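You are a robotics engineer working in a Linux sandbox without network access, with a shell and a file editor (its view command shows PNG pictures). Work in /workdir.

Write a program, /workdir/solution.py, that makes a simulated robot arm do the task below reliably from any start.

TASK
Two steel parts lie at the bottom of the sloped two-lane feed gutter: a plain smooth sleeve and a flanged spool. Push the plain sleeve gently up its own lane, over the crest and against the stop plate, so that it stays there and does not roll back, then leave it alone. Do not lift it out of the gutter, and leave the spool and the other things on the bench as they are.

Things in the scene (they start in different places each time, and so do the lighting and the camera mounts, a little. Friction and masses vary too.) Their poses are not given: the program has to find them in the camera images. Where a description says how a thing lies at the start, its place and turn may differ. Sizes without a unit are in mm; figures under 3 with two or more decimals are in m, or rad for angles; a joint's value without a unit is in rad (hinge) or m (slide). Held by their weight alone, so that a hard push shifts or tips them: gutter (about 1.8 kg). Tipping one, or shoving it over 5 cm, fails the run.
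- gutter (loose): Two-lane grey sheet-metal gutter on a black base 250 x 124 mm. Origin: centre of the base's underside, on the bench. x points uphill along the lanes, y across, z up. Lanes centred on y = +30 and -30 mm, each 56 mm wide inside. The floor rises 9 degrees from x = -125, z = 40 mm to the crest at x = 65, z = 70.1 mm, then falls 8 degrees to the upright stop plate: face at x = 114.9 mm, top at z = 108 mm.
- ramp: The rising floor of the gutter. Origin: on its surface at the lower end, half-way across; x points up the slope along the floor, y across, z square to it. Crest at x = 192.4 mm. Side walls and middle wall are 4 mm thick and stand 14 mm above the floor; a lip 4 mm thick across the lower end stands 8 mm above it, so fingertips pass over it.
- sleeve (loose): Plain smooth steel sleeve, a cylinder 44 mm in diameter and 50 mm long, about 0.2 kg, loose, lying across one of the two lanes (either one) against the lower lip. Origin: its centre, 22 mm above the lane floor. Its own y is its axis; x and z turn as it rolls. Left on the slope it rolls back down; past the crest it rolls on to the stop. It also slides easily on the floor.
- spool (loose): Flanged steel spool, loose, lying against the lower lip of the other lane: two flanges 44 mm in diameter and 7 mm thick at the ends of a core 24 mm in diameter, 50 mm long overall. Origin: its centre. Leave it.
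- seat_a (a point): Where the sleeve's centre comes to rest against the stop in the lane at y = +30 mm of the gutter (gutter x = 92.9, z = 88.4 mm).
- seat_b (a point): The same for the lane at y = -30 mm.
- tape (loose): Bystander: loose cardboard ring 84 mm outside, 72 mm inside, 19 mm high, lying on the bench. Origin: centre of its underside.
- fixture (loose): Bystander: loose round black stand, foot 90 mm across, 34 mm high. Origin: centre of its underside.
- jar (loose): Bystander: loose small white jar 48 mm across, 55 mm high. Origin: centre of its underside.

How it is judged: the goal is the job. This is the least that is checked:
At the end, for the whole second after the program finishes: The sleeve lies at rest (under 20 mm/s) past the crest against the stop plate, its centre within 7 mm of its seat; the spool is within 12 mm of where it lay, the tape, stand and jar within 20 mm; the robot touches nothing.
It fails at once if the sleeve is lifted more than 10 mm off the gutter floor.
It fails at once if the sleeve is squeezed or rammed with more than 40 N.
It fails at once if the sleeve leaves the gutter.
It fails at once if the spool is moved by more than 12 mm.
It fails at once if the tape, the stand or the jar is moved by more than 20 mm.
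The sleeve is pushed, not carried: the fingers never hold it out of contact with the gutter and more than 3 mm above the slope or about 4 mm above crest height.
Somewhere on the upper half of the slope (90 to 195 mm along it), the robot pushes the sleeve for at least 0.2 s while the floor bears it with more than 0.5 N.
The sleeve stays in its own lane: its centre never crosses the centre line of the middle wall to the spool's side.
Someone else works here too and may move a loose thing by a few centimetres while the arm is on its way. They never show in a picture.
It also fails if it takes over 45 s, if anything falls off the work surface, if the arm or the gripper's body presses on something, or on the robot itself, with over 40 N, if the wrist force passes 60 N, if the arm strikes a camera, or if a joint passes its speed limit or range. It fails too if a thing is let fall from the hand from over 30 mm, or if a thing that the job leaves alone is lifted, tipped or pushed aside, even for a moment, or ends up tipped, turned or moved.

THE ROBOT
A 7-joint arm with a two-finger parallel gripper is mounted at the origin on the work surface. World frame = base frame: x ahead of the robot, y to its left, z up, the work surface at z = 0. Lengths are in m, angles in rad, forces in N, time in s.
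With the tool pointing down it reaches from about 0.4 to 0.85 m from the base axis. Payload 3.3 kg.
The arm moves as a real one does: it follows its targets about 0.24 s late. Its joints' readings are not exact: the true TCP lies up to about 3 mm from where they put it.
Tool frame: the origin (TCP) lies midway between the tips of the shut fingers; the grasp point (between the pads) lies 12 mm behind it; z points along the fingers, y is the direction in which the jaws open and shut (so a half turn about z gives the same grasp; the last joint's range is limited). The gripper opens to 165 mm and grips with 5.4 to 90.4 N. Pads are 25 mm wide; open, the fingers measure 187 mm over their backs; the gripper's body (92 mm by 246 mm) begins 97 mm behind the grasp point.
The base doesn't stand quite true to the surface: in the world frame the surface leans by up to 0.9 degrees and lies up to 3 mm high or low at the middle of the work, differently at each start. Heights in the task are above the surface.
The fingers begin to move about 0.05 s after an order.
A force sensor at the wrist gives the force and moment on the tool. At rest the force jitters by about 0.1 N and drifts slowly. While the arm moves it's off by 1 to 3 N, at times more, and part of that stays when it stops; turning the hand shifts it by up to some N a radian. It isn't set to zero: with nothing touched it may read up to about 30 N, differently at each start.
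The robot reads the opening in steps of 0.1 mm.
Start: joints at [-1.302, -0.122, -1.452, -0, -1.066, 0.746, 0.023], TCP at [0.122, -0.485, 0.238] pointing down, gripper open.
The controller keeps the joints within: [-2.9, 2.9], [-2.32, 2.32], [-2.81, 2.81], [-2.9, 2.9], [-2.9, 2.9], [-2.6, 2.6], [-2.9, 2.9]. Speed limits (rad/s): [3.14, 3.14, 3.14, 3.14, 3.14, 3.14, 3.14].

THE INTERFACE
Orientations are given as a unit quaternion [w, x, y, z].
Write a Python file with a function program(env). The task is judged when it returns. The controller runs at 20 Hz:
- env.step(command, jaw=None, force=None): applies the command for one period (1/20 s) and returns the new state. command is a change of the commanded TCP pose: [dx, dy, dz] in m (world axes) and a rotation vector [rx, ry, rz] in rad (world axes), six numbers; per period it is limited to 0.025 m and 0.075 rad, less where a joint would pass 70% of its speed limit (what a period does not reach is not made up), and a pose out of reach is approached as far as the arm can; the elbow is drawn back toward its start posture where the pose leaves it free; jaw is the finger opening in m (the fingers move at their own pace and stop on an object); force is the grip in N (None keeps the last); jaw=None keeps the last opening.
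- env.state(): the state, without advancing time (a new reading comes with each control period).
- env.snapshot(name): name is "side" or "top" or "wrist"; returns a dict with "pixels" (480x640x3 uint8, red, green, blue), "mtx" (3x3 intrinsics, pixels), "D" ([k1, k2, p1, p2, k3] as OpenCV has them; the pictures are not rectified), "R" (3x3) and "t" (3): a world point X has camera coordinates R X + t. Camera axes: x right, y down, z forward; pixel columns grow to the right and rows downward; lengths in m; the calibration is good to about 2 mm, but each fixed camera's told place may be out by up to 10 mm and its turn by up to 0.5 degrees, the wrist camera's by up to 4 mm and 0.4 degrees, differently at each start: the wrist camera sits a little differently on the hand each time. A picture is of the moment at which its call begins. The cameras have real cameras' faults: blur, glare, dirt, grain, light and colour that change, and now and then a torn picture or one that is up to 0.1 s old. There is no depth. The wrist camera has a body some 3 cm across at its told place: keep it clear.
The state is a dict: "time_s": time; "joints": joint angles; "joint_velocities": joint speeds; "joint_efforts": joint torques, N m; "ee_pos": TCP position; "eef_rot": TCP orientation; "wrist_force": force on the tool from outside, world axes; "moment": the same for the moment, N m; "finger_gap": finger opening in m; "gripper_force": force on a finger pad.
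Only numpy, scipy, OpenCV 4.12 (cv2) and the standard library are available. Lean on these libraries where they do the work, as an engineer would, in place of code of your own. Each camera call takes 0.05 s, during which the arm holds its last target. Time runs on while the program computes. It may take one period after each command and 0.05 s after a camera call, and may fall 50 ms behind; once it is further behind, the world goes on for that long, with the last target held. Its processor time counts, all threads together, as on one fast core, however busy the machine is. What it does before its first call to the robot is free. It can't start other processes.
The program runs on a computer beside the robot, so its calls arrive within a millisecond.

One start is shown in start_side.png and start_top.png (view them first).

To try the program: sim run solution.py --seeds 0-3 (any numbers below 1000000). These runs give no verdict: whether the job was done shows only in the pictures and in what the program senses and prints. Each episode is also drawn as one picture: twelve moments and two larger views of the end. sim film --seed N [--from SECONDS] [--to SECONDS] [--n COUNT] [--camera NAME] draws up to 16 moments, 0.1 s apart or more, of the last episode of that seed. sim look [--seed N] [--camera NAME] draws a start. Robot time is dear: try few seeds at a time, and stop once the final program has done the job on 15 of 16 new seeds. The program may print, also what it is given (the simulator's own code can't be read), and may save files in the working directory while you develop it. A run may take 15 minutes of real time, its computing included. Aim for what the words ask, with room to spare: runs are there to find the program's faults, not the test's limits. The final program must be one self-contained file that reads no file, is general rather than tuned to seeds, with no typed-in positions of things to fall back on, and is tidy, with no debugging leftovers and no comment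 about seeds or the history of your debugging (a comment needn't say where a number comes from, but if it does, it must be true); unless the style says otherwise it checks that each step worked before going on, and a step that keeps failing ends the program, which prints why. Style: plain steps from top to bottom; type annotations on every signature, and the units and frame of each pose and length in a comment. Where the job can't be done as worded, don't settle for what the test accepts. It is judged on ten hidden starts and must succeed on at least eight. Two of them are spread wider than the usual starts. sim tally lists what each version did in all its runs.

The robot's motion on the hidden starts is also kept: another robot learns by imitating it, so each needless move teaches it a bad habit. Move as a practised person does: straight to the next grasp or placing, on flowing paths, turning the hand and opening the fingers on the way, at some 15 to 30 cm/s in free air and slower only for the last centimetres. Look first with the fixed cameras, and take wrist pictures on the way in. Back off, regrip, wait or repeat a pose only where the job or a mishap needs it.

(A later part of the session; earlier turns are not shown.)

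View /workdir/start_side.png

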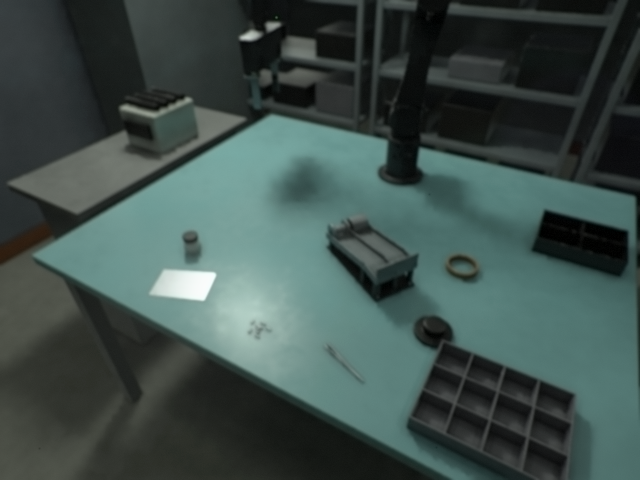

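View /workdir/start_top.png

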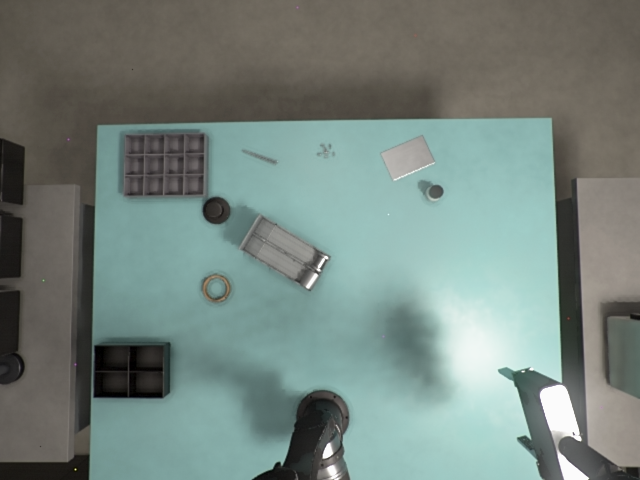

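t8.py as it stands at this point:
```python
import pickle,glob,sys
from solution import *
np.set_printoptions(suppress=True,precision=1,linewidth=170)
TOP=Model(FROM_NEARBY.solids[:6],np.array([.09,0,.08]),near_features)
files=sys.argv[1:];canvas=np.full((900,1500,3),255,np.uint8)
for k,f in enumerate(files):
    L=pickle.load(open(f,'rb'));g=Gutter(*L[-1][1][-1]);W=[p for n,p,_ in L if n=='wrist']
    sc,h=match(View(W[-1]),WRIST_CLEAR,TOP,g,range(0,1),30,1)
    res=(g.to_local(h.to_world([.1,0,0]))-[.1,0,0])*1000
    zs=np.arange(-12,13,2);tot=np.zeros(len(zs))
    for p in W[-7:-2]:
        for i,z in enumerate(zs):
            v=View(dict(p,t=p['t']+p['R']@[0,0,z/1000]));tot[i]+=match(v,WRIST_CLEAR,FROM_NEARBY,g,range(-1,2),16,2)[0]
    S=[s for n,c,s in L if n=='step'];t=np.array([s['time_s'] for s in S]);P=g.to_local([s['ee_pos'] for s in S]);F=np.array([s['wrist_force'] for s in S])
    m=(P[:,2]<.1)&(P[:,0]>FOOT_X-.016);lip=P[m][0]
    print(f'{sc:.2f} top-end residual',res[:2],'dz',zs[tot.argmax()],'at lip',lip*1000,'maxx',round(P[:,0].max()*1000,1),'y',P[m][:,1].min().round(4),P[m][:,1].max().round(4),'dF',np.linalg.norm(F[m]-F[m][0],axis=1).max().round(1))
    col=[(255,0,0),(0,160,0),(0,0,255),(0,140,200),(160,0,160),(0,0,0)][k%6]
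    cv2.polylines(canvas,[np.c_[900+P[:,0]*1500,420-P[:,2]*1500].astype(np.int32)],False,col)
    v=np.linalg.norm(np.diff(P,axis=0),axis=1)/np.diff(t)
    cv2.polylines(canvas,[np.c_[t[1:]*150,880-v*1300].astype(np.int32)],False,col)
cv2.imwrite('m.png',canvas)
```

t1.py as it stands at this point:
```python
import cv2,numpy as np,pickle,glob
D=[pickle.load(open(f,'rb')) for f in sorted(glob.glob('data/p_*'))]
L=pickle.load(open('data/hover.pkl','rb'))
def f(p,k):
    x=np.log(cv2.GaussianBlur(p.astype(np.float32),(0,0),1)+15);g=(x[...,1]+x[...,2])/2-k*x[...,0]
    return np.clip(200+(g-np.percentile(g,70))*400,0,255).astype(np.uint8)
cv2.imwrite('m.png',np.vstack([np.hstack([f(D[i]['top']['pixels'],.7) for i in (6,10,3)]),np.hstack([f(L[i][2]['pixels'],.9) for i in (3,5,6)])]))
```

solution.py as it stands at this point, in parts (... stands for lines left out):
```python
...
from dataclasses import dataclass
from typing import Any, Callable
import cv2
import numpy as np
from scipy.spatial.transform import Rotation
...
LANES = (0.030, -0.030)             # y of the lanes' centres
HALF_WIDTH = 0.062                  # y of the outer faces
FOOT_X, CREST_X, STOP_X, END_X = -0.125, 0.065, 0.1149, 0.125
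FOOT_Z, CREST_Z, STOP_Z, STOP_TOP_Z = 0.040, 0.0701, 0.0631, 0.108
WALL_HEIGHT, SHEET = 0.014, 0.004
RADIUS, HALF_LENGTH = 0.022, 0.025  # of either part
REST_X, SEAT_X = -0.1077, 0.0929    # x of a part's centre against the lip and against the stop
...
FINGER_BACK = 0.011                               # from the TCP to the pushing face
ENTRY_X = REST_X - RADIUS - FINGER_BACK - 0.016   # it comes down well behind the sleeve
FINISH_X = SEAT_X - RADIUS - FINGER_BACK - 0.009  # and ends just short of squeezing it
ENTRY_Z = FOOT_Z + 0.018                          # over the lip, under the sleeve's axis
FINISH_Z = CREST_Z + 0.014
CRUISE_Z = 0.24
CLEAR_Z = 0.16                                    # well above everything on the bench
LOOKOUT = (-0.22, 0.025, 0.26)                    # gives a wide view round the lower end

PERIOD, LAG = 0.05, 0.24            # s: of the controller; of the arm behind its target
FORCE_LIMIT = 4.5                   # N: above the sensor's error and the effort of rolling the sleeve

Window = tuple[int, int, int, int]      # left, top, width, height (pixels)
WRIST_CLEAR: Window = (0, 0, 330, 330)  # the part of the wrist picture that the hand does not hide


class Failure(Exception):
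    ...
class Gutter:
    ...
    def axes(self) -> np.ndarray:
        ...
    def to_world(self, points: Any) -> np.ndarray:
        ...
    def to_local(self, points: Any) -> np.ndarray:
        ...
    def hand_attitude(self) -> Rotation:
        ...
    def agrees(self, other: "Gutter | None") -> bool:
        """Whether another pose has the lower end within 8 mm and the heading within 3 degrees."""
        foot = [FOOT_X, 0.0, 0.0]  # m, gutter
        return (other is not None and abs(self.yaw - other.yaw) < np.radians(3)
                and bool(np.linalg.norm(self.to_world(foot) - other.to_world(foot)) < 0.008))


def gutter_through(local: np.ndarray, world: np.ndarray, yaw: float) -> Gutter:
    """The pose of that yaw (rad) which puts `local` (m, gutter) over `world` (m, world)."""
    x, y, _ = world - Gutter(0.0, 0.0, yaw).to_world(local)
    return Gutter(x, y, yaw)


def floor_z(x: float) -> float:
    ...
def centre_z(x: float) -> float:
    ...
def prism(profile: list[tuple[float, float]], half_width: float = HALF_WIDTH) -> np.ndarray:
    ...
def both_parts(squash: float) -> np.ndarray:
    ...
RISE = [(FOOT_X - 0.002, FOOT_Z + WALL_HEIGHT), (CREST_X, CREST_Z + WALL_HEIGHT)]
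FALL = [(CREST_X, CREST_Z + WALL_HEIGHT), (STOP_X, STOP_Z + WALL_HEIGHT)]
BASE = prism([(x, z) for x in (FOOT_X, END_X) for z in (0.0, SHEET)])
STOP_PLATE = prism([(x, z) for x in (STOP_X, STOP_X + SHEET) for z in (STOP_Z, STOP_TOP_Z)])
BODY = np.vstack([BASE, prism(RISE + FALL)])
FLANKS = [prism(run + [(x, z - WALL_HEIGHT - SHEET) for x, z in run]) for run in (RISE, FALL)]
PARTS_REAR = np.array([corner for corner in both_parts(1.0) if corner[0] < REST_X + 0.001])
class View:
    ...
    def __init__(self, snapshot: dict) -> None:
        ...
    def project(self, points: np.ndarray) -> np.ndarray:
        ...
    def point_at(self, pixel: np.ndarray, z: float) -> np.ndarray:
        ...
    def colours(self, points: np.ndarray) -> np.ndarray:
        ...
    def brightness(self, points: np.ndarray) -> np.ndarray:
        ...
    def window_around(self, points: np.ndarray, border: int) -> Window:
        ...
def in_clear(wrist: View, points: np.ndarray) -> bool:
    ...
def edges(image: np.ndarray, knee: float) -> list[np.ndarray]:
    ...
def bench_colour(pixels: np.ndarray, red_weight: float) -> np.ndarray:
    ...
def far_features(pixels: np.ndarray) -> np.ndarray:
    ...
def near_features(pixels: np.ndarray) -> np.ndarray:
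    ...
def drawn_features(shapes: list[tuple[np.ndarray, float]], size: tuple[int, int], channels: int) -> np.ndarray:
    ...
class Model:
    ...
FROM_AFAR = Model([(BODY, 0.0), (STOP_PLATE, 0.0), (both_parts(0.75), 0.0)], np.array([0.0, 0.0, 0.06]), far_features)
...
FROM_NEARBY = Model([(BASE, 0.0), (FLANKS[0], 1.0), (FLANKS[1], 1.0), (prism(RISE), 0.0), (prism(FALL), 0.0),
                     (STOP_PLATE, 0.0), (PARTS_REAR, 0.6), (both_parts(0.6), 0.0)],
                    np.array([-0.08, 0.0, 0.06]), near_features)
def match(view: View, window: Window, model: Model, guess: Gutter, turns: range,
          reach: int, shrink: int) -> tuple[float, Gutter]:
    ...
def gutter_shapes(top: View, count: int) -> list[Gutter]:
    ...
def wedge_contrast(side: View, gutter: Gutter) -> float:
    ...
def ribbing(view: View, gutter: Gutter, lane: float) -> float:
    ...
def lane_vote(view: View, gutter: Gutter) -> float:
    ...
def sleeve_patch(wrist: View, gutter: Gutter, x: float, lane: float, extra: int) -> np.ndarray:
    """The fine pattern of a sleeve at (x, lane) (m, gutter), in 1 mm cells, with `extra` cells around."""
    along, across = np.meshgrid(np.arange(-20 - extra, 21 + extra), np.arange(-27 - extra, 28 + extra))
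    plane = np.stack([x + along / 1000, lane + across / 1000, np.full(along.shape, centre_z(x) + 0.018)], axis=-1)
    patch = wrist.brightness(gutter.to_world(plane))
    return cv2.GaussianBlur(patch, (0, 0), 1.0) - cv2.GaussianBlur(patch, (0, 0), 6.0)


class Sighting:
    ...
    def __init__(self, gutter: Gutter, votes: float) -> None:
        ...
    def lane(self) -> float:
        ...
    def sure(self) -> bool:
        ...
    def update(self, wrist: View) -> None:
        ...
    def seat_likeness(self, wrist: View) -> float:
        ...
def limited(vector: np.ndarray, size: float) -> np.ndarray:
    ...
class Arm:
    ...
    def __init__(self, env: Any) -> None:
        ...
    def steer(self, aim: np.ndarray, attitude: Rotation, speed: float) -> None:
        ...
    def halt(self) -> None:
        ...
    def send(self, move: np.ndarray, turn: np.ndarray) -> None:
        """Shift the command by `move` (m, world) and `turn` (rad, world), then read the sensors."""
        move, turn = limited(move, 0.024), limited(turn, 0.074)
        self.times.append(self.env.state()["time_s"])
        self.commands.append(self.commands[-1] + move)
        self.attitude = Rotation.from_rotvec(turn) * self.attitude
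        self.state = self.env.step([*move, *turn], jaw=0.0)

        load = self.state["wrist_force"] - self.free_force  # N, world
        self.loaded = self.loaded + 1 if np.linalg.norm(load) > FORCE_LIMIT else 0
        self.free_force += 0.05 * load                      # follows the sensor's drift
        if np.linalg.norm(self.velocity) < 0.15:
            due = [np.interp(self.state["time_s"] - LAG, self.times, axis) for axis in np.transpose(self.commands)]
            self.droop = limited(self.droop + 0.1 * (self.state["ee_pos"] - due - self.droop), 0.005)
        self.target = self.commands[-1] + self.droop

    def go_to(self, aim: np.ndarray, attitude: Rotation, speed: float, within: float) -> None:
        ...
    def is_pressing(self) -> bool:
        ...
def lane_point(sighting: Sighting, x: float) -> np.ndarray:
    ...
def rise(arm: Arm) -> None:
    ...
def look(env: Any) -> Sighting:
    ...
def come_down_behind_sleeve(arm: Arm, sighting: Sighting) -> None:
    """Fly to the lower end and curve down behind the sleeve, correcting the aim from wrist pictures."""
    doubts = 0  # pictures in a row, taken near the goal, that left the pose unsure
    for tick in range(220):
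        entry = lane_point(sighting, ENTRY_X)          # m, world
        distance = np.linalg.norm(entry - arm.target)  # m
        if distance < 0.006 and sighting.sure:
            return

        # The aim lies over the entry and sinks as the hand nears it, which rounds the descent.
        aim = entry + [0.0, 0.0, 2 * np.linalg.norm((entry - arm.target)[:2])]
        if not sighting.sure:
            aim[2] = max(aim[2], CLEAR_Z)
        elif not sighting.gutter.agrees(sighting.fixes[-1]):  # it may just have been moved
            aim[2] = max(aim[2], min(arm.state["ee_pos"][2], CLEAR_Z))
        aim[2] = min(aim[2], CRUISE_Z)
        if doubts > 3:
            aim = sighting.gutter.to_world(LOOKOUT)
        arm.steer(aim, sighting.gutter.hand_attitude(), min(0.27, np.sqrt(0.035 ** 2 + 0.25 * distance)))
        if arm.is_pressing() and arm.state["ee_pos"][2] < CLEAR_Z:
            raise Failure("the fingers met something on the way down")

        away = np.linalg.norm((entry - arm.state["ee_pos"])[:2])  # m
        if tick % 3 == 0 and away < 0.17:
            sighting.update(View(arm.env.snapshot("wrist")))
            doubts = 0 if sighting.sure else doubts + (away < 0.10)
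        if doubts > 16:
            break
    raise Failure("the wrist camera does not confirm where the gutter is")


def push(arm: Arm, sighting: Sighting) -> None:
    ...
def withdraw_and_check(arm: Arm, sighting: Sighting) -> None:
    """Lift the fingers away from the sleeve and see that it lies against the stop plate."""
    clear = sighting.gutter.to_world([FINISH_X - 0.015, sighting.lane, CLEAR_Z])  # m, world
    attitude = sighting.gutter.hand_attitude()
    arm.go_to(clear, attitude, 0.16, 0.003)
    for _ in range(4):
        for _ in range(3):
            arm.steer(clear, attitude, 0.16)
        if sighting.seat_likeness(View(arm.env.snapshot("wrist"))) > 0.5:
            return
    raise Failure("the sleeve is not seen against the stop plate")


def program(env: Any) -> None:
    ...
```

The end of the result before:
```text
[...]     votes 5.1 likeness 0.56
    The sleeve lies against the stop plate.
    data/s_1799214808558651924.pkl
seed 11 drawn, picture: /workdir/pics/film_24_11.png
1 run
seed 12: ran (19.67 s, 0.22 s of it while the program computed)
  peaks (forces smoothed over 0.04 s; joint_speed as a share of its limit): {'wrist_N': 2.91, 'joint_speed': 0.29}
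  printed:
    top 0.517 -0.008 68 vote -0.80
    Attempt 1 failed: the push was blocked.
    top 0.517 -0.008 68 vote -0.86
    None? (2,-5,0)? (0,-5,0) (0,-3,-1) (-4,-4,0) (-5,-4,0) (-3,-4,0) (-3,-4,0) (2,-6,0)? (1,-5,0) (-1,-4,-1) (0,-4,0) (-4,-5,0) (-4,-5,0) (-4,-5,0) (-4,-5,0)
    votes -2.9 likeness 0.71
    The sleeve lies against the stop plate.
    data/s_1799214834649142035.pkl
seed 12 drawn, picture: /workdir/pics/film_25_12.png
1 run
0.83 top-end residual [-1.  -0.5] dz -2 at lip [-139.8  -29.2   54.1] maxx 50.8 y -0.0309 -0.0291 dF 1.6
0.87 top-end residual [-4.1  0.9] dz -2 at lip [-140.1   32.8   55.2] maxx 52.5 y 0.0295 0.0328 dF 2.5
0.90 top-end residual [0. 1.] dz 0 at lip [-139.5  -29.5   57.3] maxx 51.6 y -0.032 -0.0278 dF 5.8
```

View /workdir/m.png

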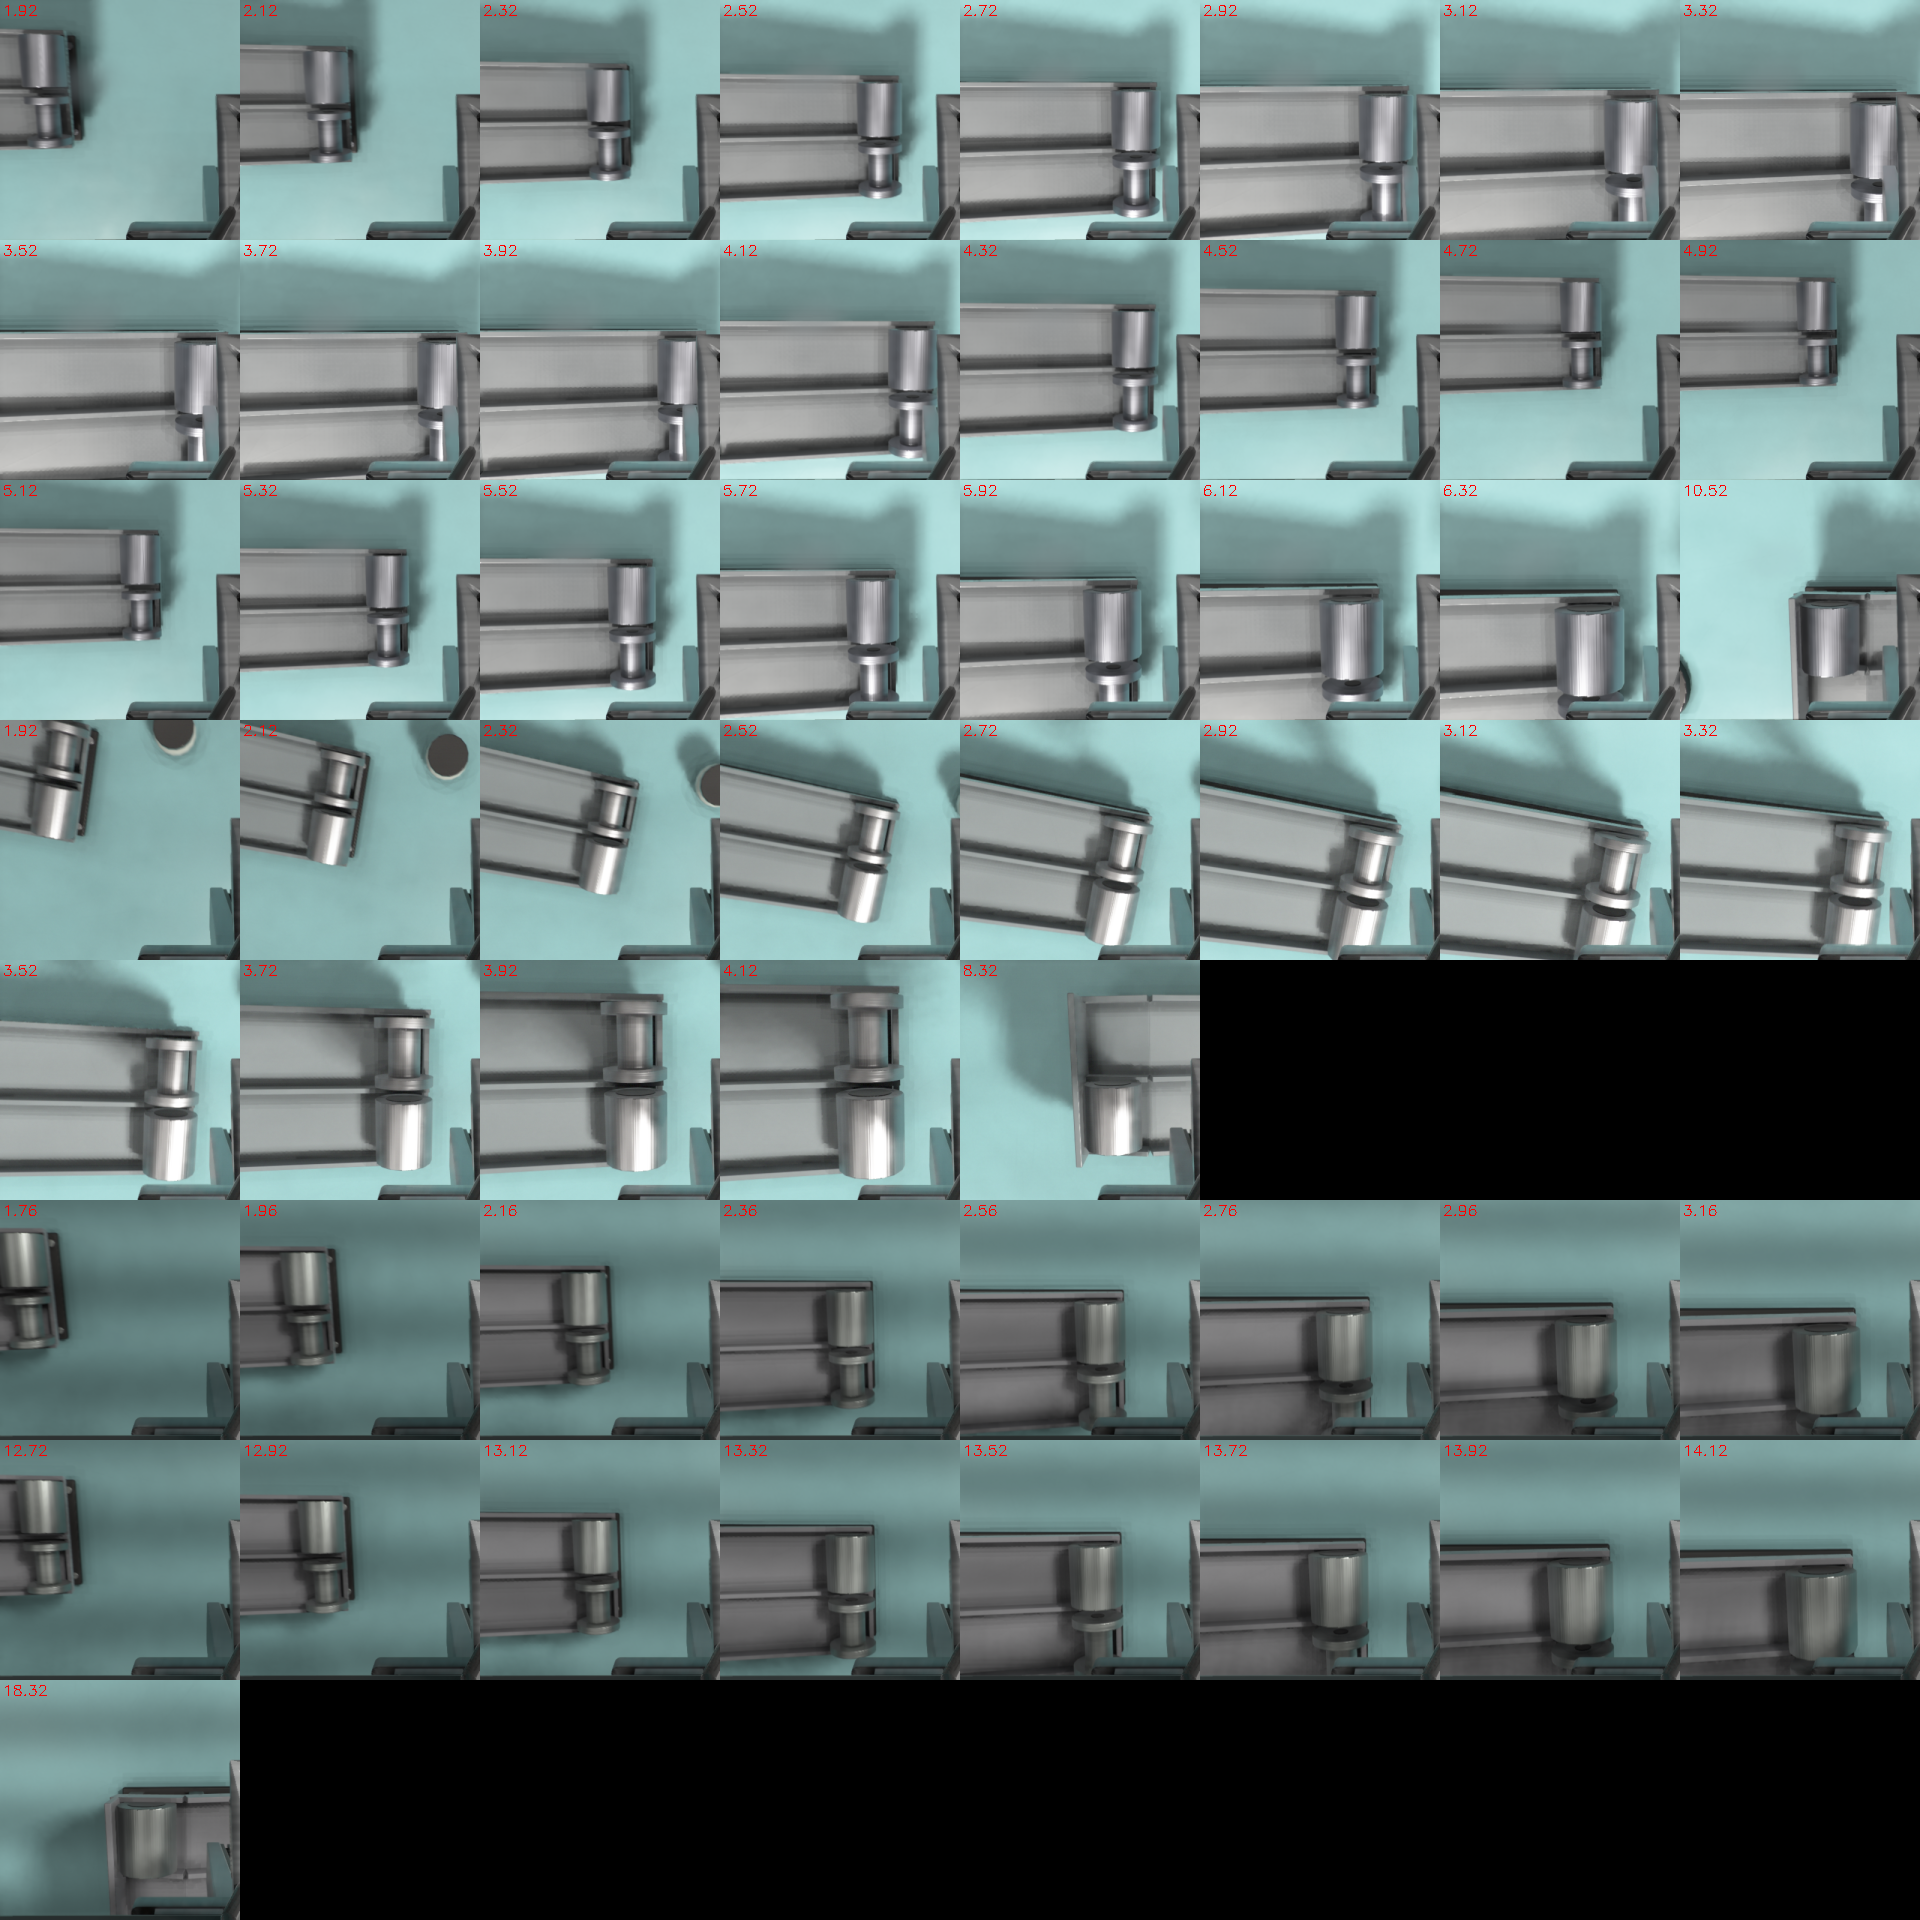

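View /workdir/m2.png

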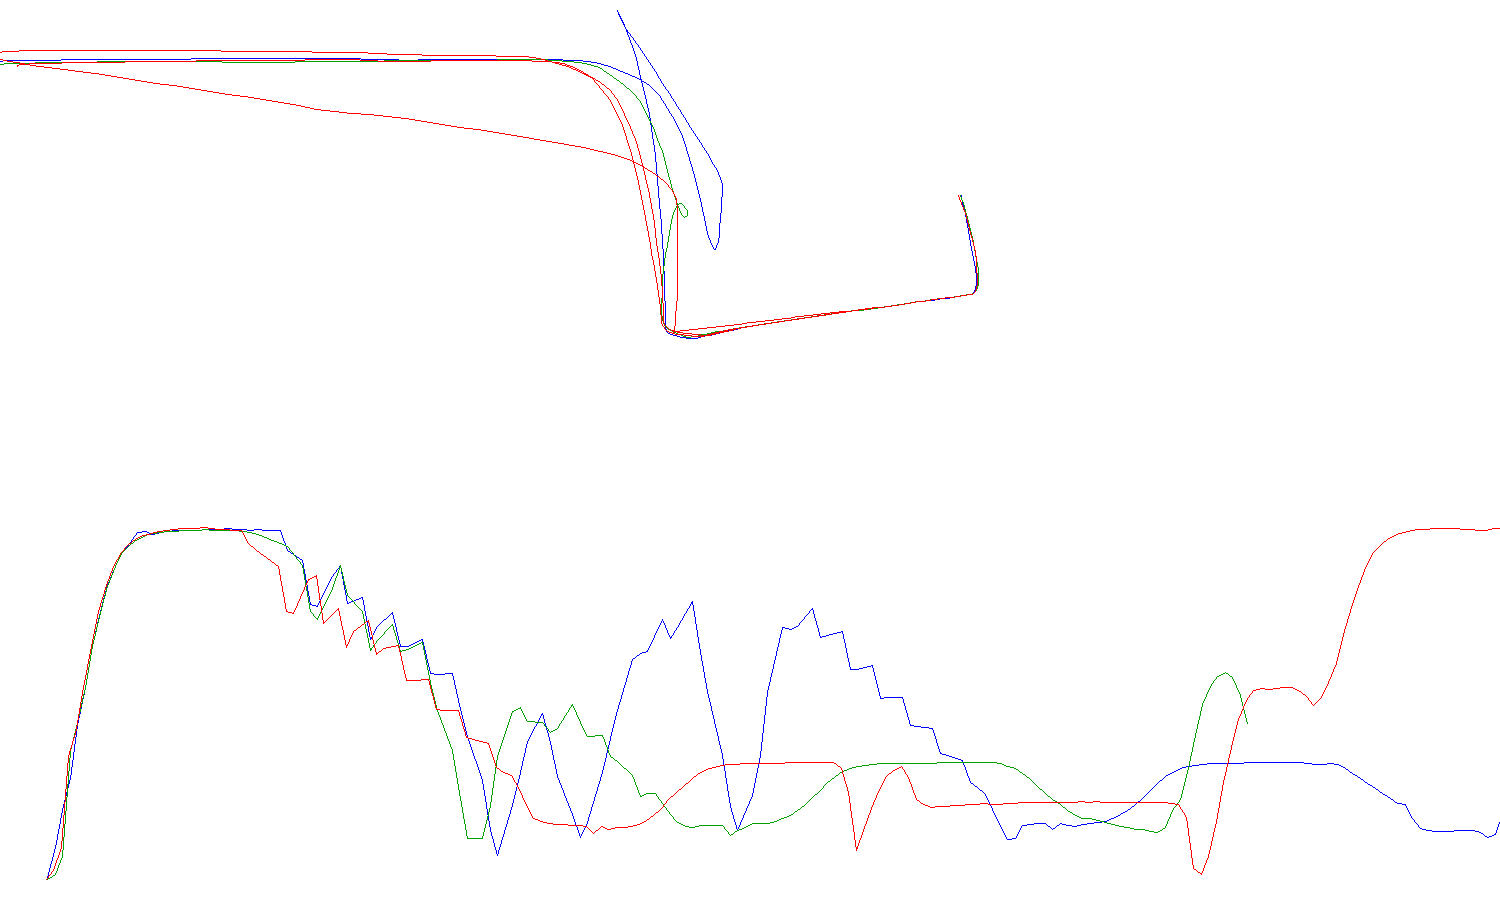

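```bash
cd /workdir; cat > t9.py <<'E'
import pickle,glob,itertools
import solution as S
from solution import *
D=[]
for f in sorted(glob.glob('old/s_*')+glob.glob('data/s_*')):
    L=pickle.load(open(f,'rb'));g=Gutter(*L[-1][1][-1]);W=[View(p) for n,p,_ in L if n=='wrist']
    y=g.to_local([s for n,c,s in L if n=='step'][-1]['ee_pos'])[1];lane=.03*np.sign(y)
    fx=[match(w,WRIST_CLEAR,FROM_NEARBY,g,range(-1,2),12,2)[1] for w in W[-7:-1]]
    D.append((g,lane,W,fx))
def patch(w,g,x,lane,e,hx,hy,s1,s2,ey=None):
    ey=e if ey is None else ey
    a,c=np.meshgrid(np.arange(-hx-e,hx+1+e),np.arange(-hy-ey,hy+1+ey))
    p=w.brightness(g.to_world(np.stack([x+a/1000,lane+c/1000,np.full(a.shape,centre_z(x)+.018)],-1)))
    return cv2.GaussianBlur(p,(0,0),s1)-cv2.GaussianBlur(p,(0,0),s2)
for P in itertools.product((14,17,20),(20,27,30),(1,2),(6,12)):
    pos=[];neg=[]
    for g,lane,W,fx in D:
        T=[patch(w,f,REST_X,lane,0,*P) for w,f in zip(W[-7:-1],fx)]
        sc=lambda w,x,l:max(cv2.matchTemplate(patch(w,g,x,l,8,*P),t,cv2.TM_CCOEFF_NORMED).max() for t in T)
        pos.append(sc(W[-1],SEAT_X,lane))
        if lane>0:neg.append(sc(W[-1],SEAT_X,-lane))
        neg.append(sc(W[-3],-.05,lane))
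    print(P,np.round(np.sort(pos)[:4],2),np.round(np.sort(neg)[-4:],2))
E
python t9.py
```

```text
(14, 20, 1, 6) [0.77 0.8  0.84 0.86] [0.57 0.57 0.58 0.63]
(14, 20, 1, 12) [0.94 0.94 0.94 0.94] [0.61 0.67 0.72 0.75]
(14, 20, 2, 6) [0.84 0.86 0.87 0.9 ] [0.57 0.67 0.68 0.69]
(14, 20, 2, 12) [0.96 0.96 0.96 0.96] [0.65 0.69 0.76 0.8 ]
(14, 27, 1, 6) [0.68 0.81 0.82 0.84] [0.5  0.52 0.55 0.64]
(14, 27, 1, 12) [0.91 0.91 0.91 0.92] [0.52 0.62 0.66 0.72]
(14, 27, 2, 6) [0.79 0.86 0.87 0.88] [0.53 0.57 0.62 0.72]
(14, 27, 2, 12) [0.94 0.94 0.95 0.95] [0.54 0.66 0.72 0.75]
(14, 30, 1, 6) [0.65 0.8  0.83 0.84] [0.51 0.51 0.53 0.57]
(14, 30, 1, 12) [0.86 0.89 0.9  0.9 ] [0.54 0.55 0.6  0.62]
(14, 30, 2, 6) [0.71 0.83 0.85 0.86] [0.51 0.52 0.53 0.57]
(14, 30, 2, 12) [0.91 0.91 0.92 0.92] [0.56 0.59 0.63 0.63]
(17, 20, 1, 6) [0.64 0.69 0.76 0.78] [0.39 0.43 0.44 0.47]
(17, 20, 1, 12) [0.87 0.88 0.88 0.91] [0.48 0.54 0.63 0.64]
(17, 20, 2, 6) [0.72 0.73 0.81 0.81] [0.44 0.46 0.49 0.51]
(17, 20, 2, 12) [0.89 0.9  0.92 0.94] [0.57 0.58 0.67 0.72]
(17, 27, 1, 6) [0.55 0.7  0.71 0.74] [0.43 0.45 0.46 0.49]
(17, 27, 1, 12) [0.84 0.85 0.85 0.86] [0.43 0.45 0.54 0.58]
(17, 27, 2, 6) [0.66 0.74 0.78 0.79] [0.4  0.45 0.47 0.51]
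(17, 27, 2, 12) [0.88 0.89 0.9  0.9 ] [0.48 0.54 0.62 0.62]
(17, 30, 1, 6) [0.57 0.7  0.72 0.72] [0.45 0.48 0.5  0.54]
(17, 30, 1, 12) [0.8  0.83 0.84 0.84] [0.49 0.51 0.53 0.55]
(17, 30, 2, 6) [0.61 0.73 0.75 0.76] [0.44 0.45 0.52 0.55]
(17, 30, 2, 12) [0.84 0.85 0.87 0.87] [0.5  0.52 0.54 0.59]
(20, 20, 1, 6) [0.53 0.71 0.74 0.75] [0.3  0.33 0.39 0.46]
(20, 20, 1, 12) [0.81 0.81 0.82 0.87] [0.37 0.39 0.52 0.54]
(20, 20, 2, 6) [0.61 0.77 0.78 0.78] [0.36 0.39 0.4  0.49]
(20, 20, 2, 12) [0.83 0.83 0.87 0.89] [0.4  0.42 0.59 0.61]
(20, 27, 1, 6) [0.51 0.62 0.64 0.67] [0.4  0.45 0.45 0.47]
(20, 27, 1, 12) [0.77 0.78 0.79 0.81] [0.36 0.42 0.43 0.49]
(20, 27, 2, 6) [0.58 0.69 0.69 0.73] [0.4  0.4  0.44 0.48]
(20, 27, 2, 12) [0.82 0.83 0.83 0.84] [0.43 0.43 0.45 0.58]
(20, 30, 1, 6) [0.53 0.65 0.66 0.68] [0.41 0.44 0.49 0.51]
(20, 30, 1, 12) [0.73 0.76 0.78 0.79] [0.42 0.47 0.5  0.52]
(20, 30, 2, 6) [0.57 0.7  0.7  0.71] [0.4  0.44 0.52 0.53]
(20, 30, 2, 12) [0.77 0.79 0.8  0.82] [0.47 0.49 0.49 0.53]
```

```bash
cd /workdir; python - <<'E'
s=open('solution.py').read()
def rep(a,b):
    global s
    assert s.count(a)==1,a
    s=s.replace(a,b)
rep("np.arange(-20 - extra, 21 + extra), np.arange(-27 - extra, 28 + extra)","np.arange(-17 - extra, 18 + extra), np.arange(-30 - extra, 31 + extra)")
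rep("cv2.GaussianBlur(patch, (0, 0), 1.0) - cv2.GaussianBlur(patch, (0, 0), 6.0)","cv2.GaussianBlur(patch, (0, 0), 2.0) - cv2.GaussianBlur(patch, (0, 0), 12.0)")
rep('"""The fine pattern of a sleeve','"""The shading of a sleeve')
rep('("wrist"))) > 0.5:','("wrist"))) > 0.68:')
rep("if doubts > 3:","if doubts > 2:")
a=s.index("        if np.linalg.norm(self.velocity) < 0.15:");b=s.index("        self.target = self.commands[-1] + self.droop")
s=s[:a]+'''
        # The droop shows along those axes in which the command has lately been nearly still.
        due = [np.interp(self.state["time_s"] - LAG, self.times, axis) for axis in np.transpose(self.commands)]
        still = np.ptp(self.commands[-10:], axis=0) < 0.008
        self.droop = limited(self.droop + 0.1 * still * (self.state["ee_pos"] - due - self.droop), 0.005)
'''+s[b:]
open('solution.py','w').write(s)
E
mv data/s_* old/; cat solution.py rec.py > dev.py; sim run dev.py --seeds 13-15; python t8.py data/s_*; sed -n '255,$p' solution.py
```

```text
seed 13: ran (9.28 s, 0.13 s of it while the program computed)
  peaks (forces smoothed over 0.04 s; joint_speed as a share of its limit): {'wrist_N': 2.33, 'joint_speed': 0.19}
  printed:
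    top 0.595 0.100 74 vote -0.63
    (-7,7,0)? (-7,8,-1) (-7,9,0) (-10,12,1) (-10,8,0) (-9,8,0) (-9,8,0) (-9,9,0)
    votes -2.5 likeness 0.95
    The sleeve lies against the stop plate.
    data/s_1799214887548045932.pkl
seed 14: ran (8.57 s, 0.12 s of it while the program computed)
  peaks (forces smoothed over 0.04 s; joint_speed as a share of its limit): {'wrist_N': 2.32, 'joint_speed': 0.22}
  printed:
    top 0.485 -0.123 116 vote 0.61
    (-6,1,0)? (-10,3,-2) (-12,4,-1) (-14,4,-1) (-13,6,-2) (-13,5,-1) (-4,6,-2) (-5,6,-2)
    votes 5.1 likeness 0.79
    The sleeve lies against the stop plate.
    data/s_1799214889026433909.pkl
seed 15: ran (8.97 s, 0.12 s of it while the program computed)
  peaks (forces smoothed over 0.04 s; joint_speed as a share of its limit): {'wrist_N': 2.35, 'joint_speed': 0.24}
  printed:
    top 0.502 0.112 58 vote 0.78
    None? (7,-5,1)? (7,-5,2) (7,-5,1) (8,-4,0) (8,-4,0) (8,-4,0) (8,-4,0)
    votes 5.9 likeness 0.76
    The sleeve lies against the stop plate.
    data/s_1799214889140851211.pkl
seed 13 drawn, picture: /workdir/pics/film_28_13.png
seed 14 drawn, picture: /workdir/pics/film_28_14.png
seed 15 drawn, picture: /workdir/pics/film_28_15.png
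3 run
0.68 top-end residual [ 0.5 -1.5] dz -10 at lip [-140.8  -29.1   58.5] maxx 49.7 y -0.0311 -0.029 dF 2.1
0.90 top-end residual [-0.9  1.9] dz 0 at lip [-139.1   29.4   61.1] maxx 51.9 y 0.0294 0.0324 dF 3.6
0.56 top-end residual [-4.6 -0.4] dz -2 at lip [-140.6   28.7   59. ] maxx 47.6 y 0.0284 0.0297 dF 2.5
    for _ in range(count):
        column, row = cv2.minMaxLoc(best)[3]
        shapes.append(Gutter(xs[column + half], ys[row + half], yaws[scores[:, row, column].argmax()]))
        cv2.circle(best, (column, row), 20, 0.0, -1)
    return shapes


def wedge_contrast(side: View, gutter: Gutter) -> float:
    """How much brighter the near wall is than the dark gap under it: high if uphill is the right way."""
    y = HALF_WIDTH * np.sign(gutter.to_local(side.eye)[1])  # m, gutter
    points = [[(x, y, floor_z(x) + above) for x in np.linspace(-0.11, 0.11, 45)] for above in (0.006, -0.016)]
    wall, gap = side.brightness(gutter.to_world(points))
    return float(np.mean(wall - gap))


def ribbing(view: View, gutter: Gutter, lane: float) -> float:
    """How much the part at the foot of a lane (m, gutter y) changes along its axis: low for the sleeve."""
    angles, ys = np.meshgrid(np.linspace(-0.9, 0.9, 19), lane + np.linspace(-0.024, 0.024, 49), indexing="ij")
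    surface = np.stack([REST_X + RADIUS * np.sin(angles), ys, centre_z(REST_X) + RADIUS * np.cos(angles)], axis=-1)
    patch = cv2.GaussianBlur(view.brightness(gutter.to_world(surface)), (0, 0), 1.0)
    return float(min(patch[:, start:start + 41].std(axis=1).mean() for start in range(9))) + 0.005


def lane_vote(view: View, gutter: Gutter) -> float:
    """Positive if the sleeve seems to lie in the lane at +y, negative if in the lane at -y."""
    return float(np.log(ribbing(view, gutter, LANES[1]) / ribbing(view, gutter, LANES[0])))


def sleeve_patch(wrist: View, gutter: Gutter, x: float, lane: float, extra: int) -> np.ndarray:
    """The shading of a sleeve at (x, lane) (m, gutter), in 1 mm cells, with `extra` cells around."""
    along, across = np.meshgrid(np.arange(-17 - extra, 18 + extra), np.arange(-30 - extra, 31 + extra))
    plane = np.stack([x + along / 1000, lane + across / 1000, np.full(along.shape, centre_z(x) + 0.018)], axis=-1)
    patch = wrist.brightness(gutter.to_world(plane))
    return cv2.GaussianBlur(patch, (0, 0), 2.0) - cv2.GaussianBlur(patch, (0, 0), 12.0)


class Sighting:
    """What is known of the gutter and the sleeve, kept up to date from wrist pictures."""

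    def __init__(self, gutter: Gutter, votes: float) -> None:
        self.gutter = gutter
        self.votes = votes                            # the sum of lane_vote
        self.fixes: list[Gutter | None] = []          # one for each wrist picture
        self.sleeve_looks: list[np.ndarray] = []      # sleeve_patch of the sleeve at rest

    @property
    def lane(self) -> float:
        """The y of the sleeve's lane (m, gutter)."""
        return LANES[0] if self.votes > 0 else LANES[1]

    @property
    def sure(self) -> bool:
        """Whether two of the last three pictures bear out the pose."""
        return sum(map(self.gutter.agrees, self.fixes[-3:])) >= 2

    def update(self, wrist: View) -> None:
        """Take in a wrist picture. The pose only changes when two recent pictures agree."""
        _, fix = match(wrist, WRIST_CLEAR, FROM_NEARBY, self.gutter, range(-21, 22, 3), 132, 6)
        score, fix = match(wrist, WRIST_CLEAR, FROM_NEARBY, fix, range(-3, 4), 30, 2)
        corners = fix.to_world([[(x, lane, centre_z(REST_X)) for x in (FOOT_X, FOOT_X + 0.05)] for lane in LANES])
        if score < 0.55 or not any(in_clear(wrist, pair) for pair in corners):
            self.fixes.append(None)
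            return
        self.fixes.append(fix)
        if any(map(fix.agrees, self.fixes[-3:-1])):
            self.gutter = Gutter(*np.mean([(f.x, f.y, f.yaw) for f in self.fixes[-8:] if fix.agrees(f)], axis=0))
            if in_clear(wrist, fix.to_world([(REST_X, y, centre_z(REST_X) + RADIUS) for y in (-0.05, 0.05)])):
                self.votes += lane_vote(wrist, fix)
            self.sleeve_looks.append(sleeve_patch(wrist, fix, REST_X, self.lane, 0))

    def seat_likeness(self, wrist: View) -> float:
        """The best correlation of the sleeve's looks with what lies within 8 mm of its seat."""
        seat = sleeve_patch(wrist, self.gutter, SEAT_X, self.lane, 8)
        return max((cv2.matchTemplate(seat, pattern, cv2.TM_CCOEFF_NORMED).max()
                    for pattern in self.sleeve_looks[-6:]), default=0.0)


# ------------------------------------------------------------------ moving

def limited(vector: np.ndarray, size: float) -> np.ndarray:
    """The vector, shortened to `size` if it is longer."""
    return vector * min(1.0, size / max(np.linalg.norm(vector), 1e-9))


class Arm:
    """Steers the commanded TCP pose with limited speed and acceleration, so that its paths flow."""

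    def __init__(self, env: Any) -> None:
        self.env = env
        self.state = env.state()
        self.target = np.array(self.state["ee_pos"])  # m, world
        self.attitude = Rotation.from_quat(self.state["eef_rot"], scalar_first=True)  # tool to world
        self.velocity, self.spin = np.zeros(3), np.zeros(3)  # m/s and rad/s, world
        self.droop = np.zeros(3)                      # m, world: of the TCP from its command
        self.times, self.commands = [self.state["time_s"]], [self.target]
        self.free_force = np.array(self.state["wrist_force"])  # N, world: the reading with no load
        self.loaded = 0                               # readings in a row that were over FORCE_LIMIT

    def steer(self, aim: np.ndarray, attitude: Rotation, speed: float) -> None:
        """Move for one period toward `aim` (m, world) at up to `speed` (m/s), with the fingers shut."""
        now = self.env.state()["time_s"]
        dt = float(np.clip(now - self.times[-1], PERIOD, 2 * PERIOD))  # makes up for a picture's time
        self.velocity += limited(limited((aim - self.target) / 0.1, speed) - self.velocity, 0.8 * dt)
        self.spin += limited(limited(4 * (attitude * self.attitude.inv()).as_rotvec(), 1.1) - self.spin, 4 * dt)
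        self.send(self.velocity * dt, self.spin * dt)

    def halt(self) -> None:
        """Stop at once: take the command, which runs ahead of the arm, back to where the TCP is."""
        self.velocity, self.spin = np.zeros(3), np.zeros(3)
        self.send(self.state["ee_pos"] - self.target, np.zeros(3))

    def send(self, move: np.ndarray, turn: np.ndarray) -> None:
        """Shift the command by `move` (m, world) and `turn` (rad, world), then read the sensors."""
        move, turn = limited(move, 0.024), limited(turn, 0.074)
        self.times.append(self.env.state()["time_s"])
        self.commands.append(self.commands[-1] + move)
        self.attitude = Rotation.from_rotvec(turn) * self.attitude
        self.state = self.env.step([*move, *turn], jaw=0.0)

        load = self.state["wrist_force"] - self.free_force  # N, world
        self.loaded = self.loaded + 1 if np.linalg.norm(load) > FORCE_LIMIT else 0
        self.free_force += 0.05 * load                      # follows the sensor's drift

        # The droop shows along those axes in which the command has lately been nearly still.
        due = [np.interp(self.state["time_s"] - LAG, self.times, axis) for axis in np.transpose(self.commands)]
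        still = np.ptp(self.commands[-10:], axis=0) < 0.008
        self.droop = limited(self.droop + 0.1 * still * (self.state["ee_pos"] - due - self.droop), 0.005)
        self.target = self.commands[-1] + self.droop

    def go_to(self, aim: np.ndarray, attitude: Rotation, speed: float, within: float) -> None:
        """Steer until the command is `within` (m) of `aim` (m, world)."""
        for _ in range(120):
            if np.linalg.norm(aim - self.target) < within:
                return
            self.steer(aim, attitude, speed)
        raise Failure("the arm does not get to its goal")

    def is_pressing(self) -> bool:
        """Whether the fingers press on something; a single high reading is only noise."""
        return self.loaded >= 2


def lane_point(sighting: Sighting, x: float) -> np.ndarray:
    """The TCP's place (m, world) on the line of the push at x (m, gutter)."""
    z = np.interp(x, [FOOT_X - FINGER_BACK, FINISH_X], [ENTRY_Z, FINISH_Z])
    return sighting.gutter.to_world([x, sighting.lane, z])


def rise(arm: Arm) -> None:
    """Lift the fingers straight up, clear of everything on the bench."""
    arm.halt()
    arm.go_to(np.array([*arm.target[:2], max(CLEAR_Z, arm.target[2])]), arm.attitude, 0.15, 0.02)


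# ------------------------------------------------------------------ the steps

def look(env: Any) -> Sighting:
    """Find the gutter, its uphill end and the sleeve's lane with the fixed cameras."""
    for _ in range(3):
        top, side = View(env.snapshot("top")), View(env.snapshot("side"))
        found = []
        for shape in gutter_shapes(top, 2):
            for guess in (shape, Gutter(shape.x, shape.y, shape.yaw + np.pi)):
                window = top.window_around(guess.to_world(BODY), 10)
                top_score, gutter = match(top, window, FROM_AFAR, guess, range(-4, 5, 2), 4, 1)
                window = side.window_around(gutter.to_world(BODY), 22)
                side_score, in_side = match(side, window, FROM_AFAR, gutter, range(1), 14, 1)
                vote = lane_vote(top, gutter)
                evidence = 5 * (top_score + side_score) + wedge_contrast(side, in_side) + 0.7 * min(abs(vote), 1.0)
                if top_score > 0.5:
                    found.append((evidence, Sighting(gutter, vote)))
        if found:
            return max(found, key=lambda item: item[0])[1]
    raise Failure("the fixed cameras do not show the gutter")


def come_down_behind_sleeve(arm: Arm, sighting: Sighting) -> None:
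    """Fly to the lower end and curve down behind the sleeve, correcting the aim from wrist pictures."""
    doubts = 0  # pictures in a row, taken near the goal, that left the pose unsure
    for tick in range(220):
        entry = lane_point(sighting, ENTRY_X)          # m, world
        distance = np.linalg.norm(entry - arm.target)  # m
        if distance < 0.006 and sighting.sure:
            return

        # The aim lies over the entry and sinks as the hand nears it, which rounds the descent.
        aim = entry + [0.0, 0.0, 2 * np.linalg.norm((entry - arm.target)[:2])]
        if not sighting.sure:
            aim[2] = max(aim[2], CLEAR_Z)
        elif not sighting.gutter.agrees(sighting.fixes[-1]):  # it may just have been moved
            aim[2] = max(aim[2], min(arm.state["ee_pos"][2], CLEAR_Z))
        aim[2] = min(aim[2], CRUISE_Z)
        if doubts > 2:
            aim = sighting.gutter.to_world(LOOKOUT)
        arm.steer(aim, sighting.gutter.hand_attitude(), min(0.27, np.sqrt(0.035 ** 2 + 0.25 * distance)))
        if arm.is_pressing() and arm.state["ee_pos"][2] < CLEAR_Z:
            raise Failure("the fingers met something on the way down")

        away = np.linalg.norm((entry - arm.state["ee_pos"])[:2])  # m
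        if tick % 3 == 0 and away < 0.17:
            sighting.update(View(arm.env.snapshot("wrist")))
            doubts = 0 if sighting.sure else doubts + (away < 0.10)
        if doubts > 16:
            break
    raise Failure("the wrist camera does not confirm where the gutter is")


def push(arm: Arm, sighting: Sighting) -> None:
    """Roll the sleeve up its lane and over the crest, slowly at the first touch and at the top."""
    attitude = sighting.gutter.hand_attitude()
    for _ in range(160):
        x = sighting.gutter.to_local(arm.target)[0]  # m, gutter
        if x > FINISH_X - 0.002:
            return
        speed = np.interp(x, [ENTRY_X + 0.025, ENTRY_X + 0.05, FINISH_X - 0.055, FINISH_X - 0.025],
                          [0.04, 0.09, 0.09, 0.04])  # m/s
        arm.steer(lane_point(sighting, min(x + 0.012, FINISH_X)), attitude, speed)
        if arm.is_pressing():
            arm.halt()
            if x > FINISH_X - 0.012:  # the sleeve has met the stop
                return
            break

    # Let the sleeve down to the lip; left on the slope it would run back and could jump out.
    arm.go_to(lane_point(sighting, ENTRY_X), attitude, 0.06, 0.003)
    raise Failure("the push was blocked")


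def withdraw_and_check(arm: Arm, sighting: Sighting) -> None:
    """Lift the fingers away from the sleeve and see that it lies against the stop plate."""
    clear = sighting.gutter.to_world([FINISH_X - 0.015, sighting.lane, CLEAR_Z])  # m, world
    attitude = sighting.gutter.hand_attitude()
    arm.go_to(clear, attitude, 0.16, 0.003)
    for _ in range(4):
        for _ in range(3):
            arm.steer(clear, attitude, 0.16)
        if sighting.seat_likeness(View(arm.env.snapshot("wrist"))) > 0.68:
            return
    raise Failure("the sleeve is not seen against the stop plate")


def program(env: Any) -> None:
    """Do the job; after a mishap, go back out of the cameras' way and start again."""
    arm = Arm(env)
    home, home_attitude = arm.target, arm.attitude  # m, world; tool to world
    for attempt in range(3):
        try:
            if attempt > 0:
                arm.go_to(home, home_attitude, 0.27, 0.01)
            sighting = look(env)
            come_down_behind_sleeve(arm, sighting)
            push(arm, sighting)
            withdraw_and_check(arm, sighting)
            print("The sleeve lies against the stop plate.")
            return
        except Failure as failure:
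            print(f"Attempt {attempt + 1} failed: {failure}.")
            rise(arm)
        if arm.state["time_s"] > 22.0:
            break
    print("Giving up.")
```

```bash
cd /workdir; python - <<'E'
s=open('solution.py').read()
a=s.index('        """Whether another pose has the lower end');b=s.index("def gutter_through")
s=s[:a]+'''        """Whether another pose is the same as this one, as far as a wrist picture can tell."""
        if other is None:
            return False
        foot = [FOOT_X, 0.0, 0.0]  # m, gutter
        along, across, _ = np.abs(self.to_local(other.to_world(foot)) - foot)  # m, gutter
        return bool(along < 0.012 and across < 0.007 and abs(self.yaw - other.yaw) < np.radians(3.5))


'''+s[b:]
s=s.replace("N: above the sensor's error and the effort of rolling the sleeve","N: more than it takes to roll the sleeve")
open('solution.py','w').write(s)
E
cat > t10.py <<'E'
import pickle,glob
src=open('solution.py').read().replace("            return max(found, key=lambda item: item[0])[1]","            return sorted(found, key=lambda item: -item[0])")
exec(src)
rng=np.random.default_rng(1)
def degrade(p):
    x=p['pixels'].astype(np.float32)*rng.uniform(.9,1.1,3)*rng.uniform(.6,1.35);a=rng.uniform(0,.25);x=x*(1-a)+a*200
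    x=cv2.GaussianBlur(x.astype(np.float32),(0,0),rng.uniform(.3,1.))+rng.normal(0,rng.uniform(1,6),x.shape)
    return dict(p,pixels=np.clip(x,0,255).astype(np.uint8))
class E:
    def __init__(s,d,f):s.d=d;s.f=f
    def snapshot(s,n):return s.f(s.d[n])
D=[pickle.load(open(f,'rb')) for f in sorted(glob.glob('data/p_*'))]
for f in sorted(glob.glob('data/s_*'))[1:]:
    L=pickle.load(open(f,'rb'));D.append({'top':L[0][1],'side':L[1][1]})
L=pickle.load(open('data/hover.pkl','rb'));D.append({'top':L[0][2],'side':L[1][2]})
for d in D:
    o=[]
    for f in [lambda p:p]+[degrade]*5:
        try:
            r=look(E(d,f));o.append(f"{np.degrees(r[0][1].gutter.yaw):3.0f} m{r[0][0]-r[1][0] if len(r)>1 else 9:.2f} v{r[0][1].votes:+.1f}")
        except Failure:o.append('FAIL          ')
    print(' | '.join(o))
E
python t10.py
```

```text
 96 m2.11 v-0.9 |  96 m1.43 v-0.8 |  96 m1.42 v-0.3 |  96 m1.48 v-0.4 |  96 m1.58 v-0.5 |  96 m1.58 v-0.7
 76 m0.99 v+0.6 |  76 m0.68 v+0.3 |  76 m0.80 v+0.5 |  76 m0.69 v+0.2 |  76 m0.39 v+0.3 |  76 m0.65 v+0.5
 62 m1.64 v-0.9 |  62 m1.01 v-0.7 |  62 m1.03 v-0.6 |  62 m1.28 v-0.6 |  62 m1.23 v-0.8 |  62 m1.27 v-0.7
 60 m1.63 v-1.0 |  60 m1.30 v-0.7 |  60 m1.32 v-0.7 |  60 m1.31 v-0.9 |  60 m1.11 v-0.7 |  60 m1.38 v-0.8
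 82 m1.51 v+1.0 |  82 m1.00 v+0.8 |  82 m1.25 v+0.8 |  82 m1.04 v+0.5 |  82 m1.38 v+0.9 |  82 m1.38 v+0.8
 72 m1.78 v-1.2 |  72 m1.55 v-0.7 |  72 m1.51 v-0.7 |  72 m1.68 v-1.0 |  72 m1.38 v-0.8 |  72 m1.05 v-0.9
108 m1.75 v+1.1 | 108 m1.37 v+0.9 | 108 m1.57 v+1.0 | 108 m1.38 v+0.6 | 108 m1.50 v+1.0 | 108 m1.49 v+0.7
110 m1.25 v+1.1 | 110 m0.94 v+0.8 | 110 m1.01 v+0.7 | 110 m1.13 v+1.0 | 110 m1.12 v+1.0 | 110 m0.87 v+0.8
 66 m1.33 v-1.2 |  66 m1.01 v-0.9 |  66 m1.06 v-0.8 |  66 m1.20 v-0.8 |  66 m1.09 v-0.9 |  66 m1.31 v-0.9
 68 m1.41 v-0.8 |  68 m1.03 v-0.3 |  68 m1.05 v-0.2 |  68 m0.94 v-0.2 |  68 m1.37 v-0.6 |  68 m1.36 v-0.5
 58 m1.41 v+0.9 |  60 m0.98 v+0.7 |  58 m1.08 v+0.6 |  58 m1.22 v+0.8 |  60 m0.48 v+0.3 |  58 m1.22 v+0.7
 74 m0.55 v-0.6 |  74 m0.81 v-0.4 |  74 m0.76 v-0.4 |  74 m0.38 v-0.3 |  74 m0.85 v-0.4 |  74 m0.75 v-0.3
116 m1.25 v+0.6 | 116 m0.94 v+0.4 | 116 m0.83 v+0.4 | 116 m0.96 v+0.4 | 116 m0.63 v+0.4 | 116 m0.71 v+0.4
 58 m1.06 v+0.8 |  58 m1.14 v+0.7 |  58 m1.04 v+0.7 |  58 m9.00 v+0.7 |  58 m1.10 v+0.5 |  58 m0.86 v+0.4
120 m1.28 v-1.1 | 122 m0.91 v-0.6 | 120 m1.01 v-0.9 | 122 m0.97 v-0.5 | 122 m0.80 v-0.4 | 122 m0.93 v-0.7
```

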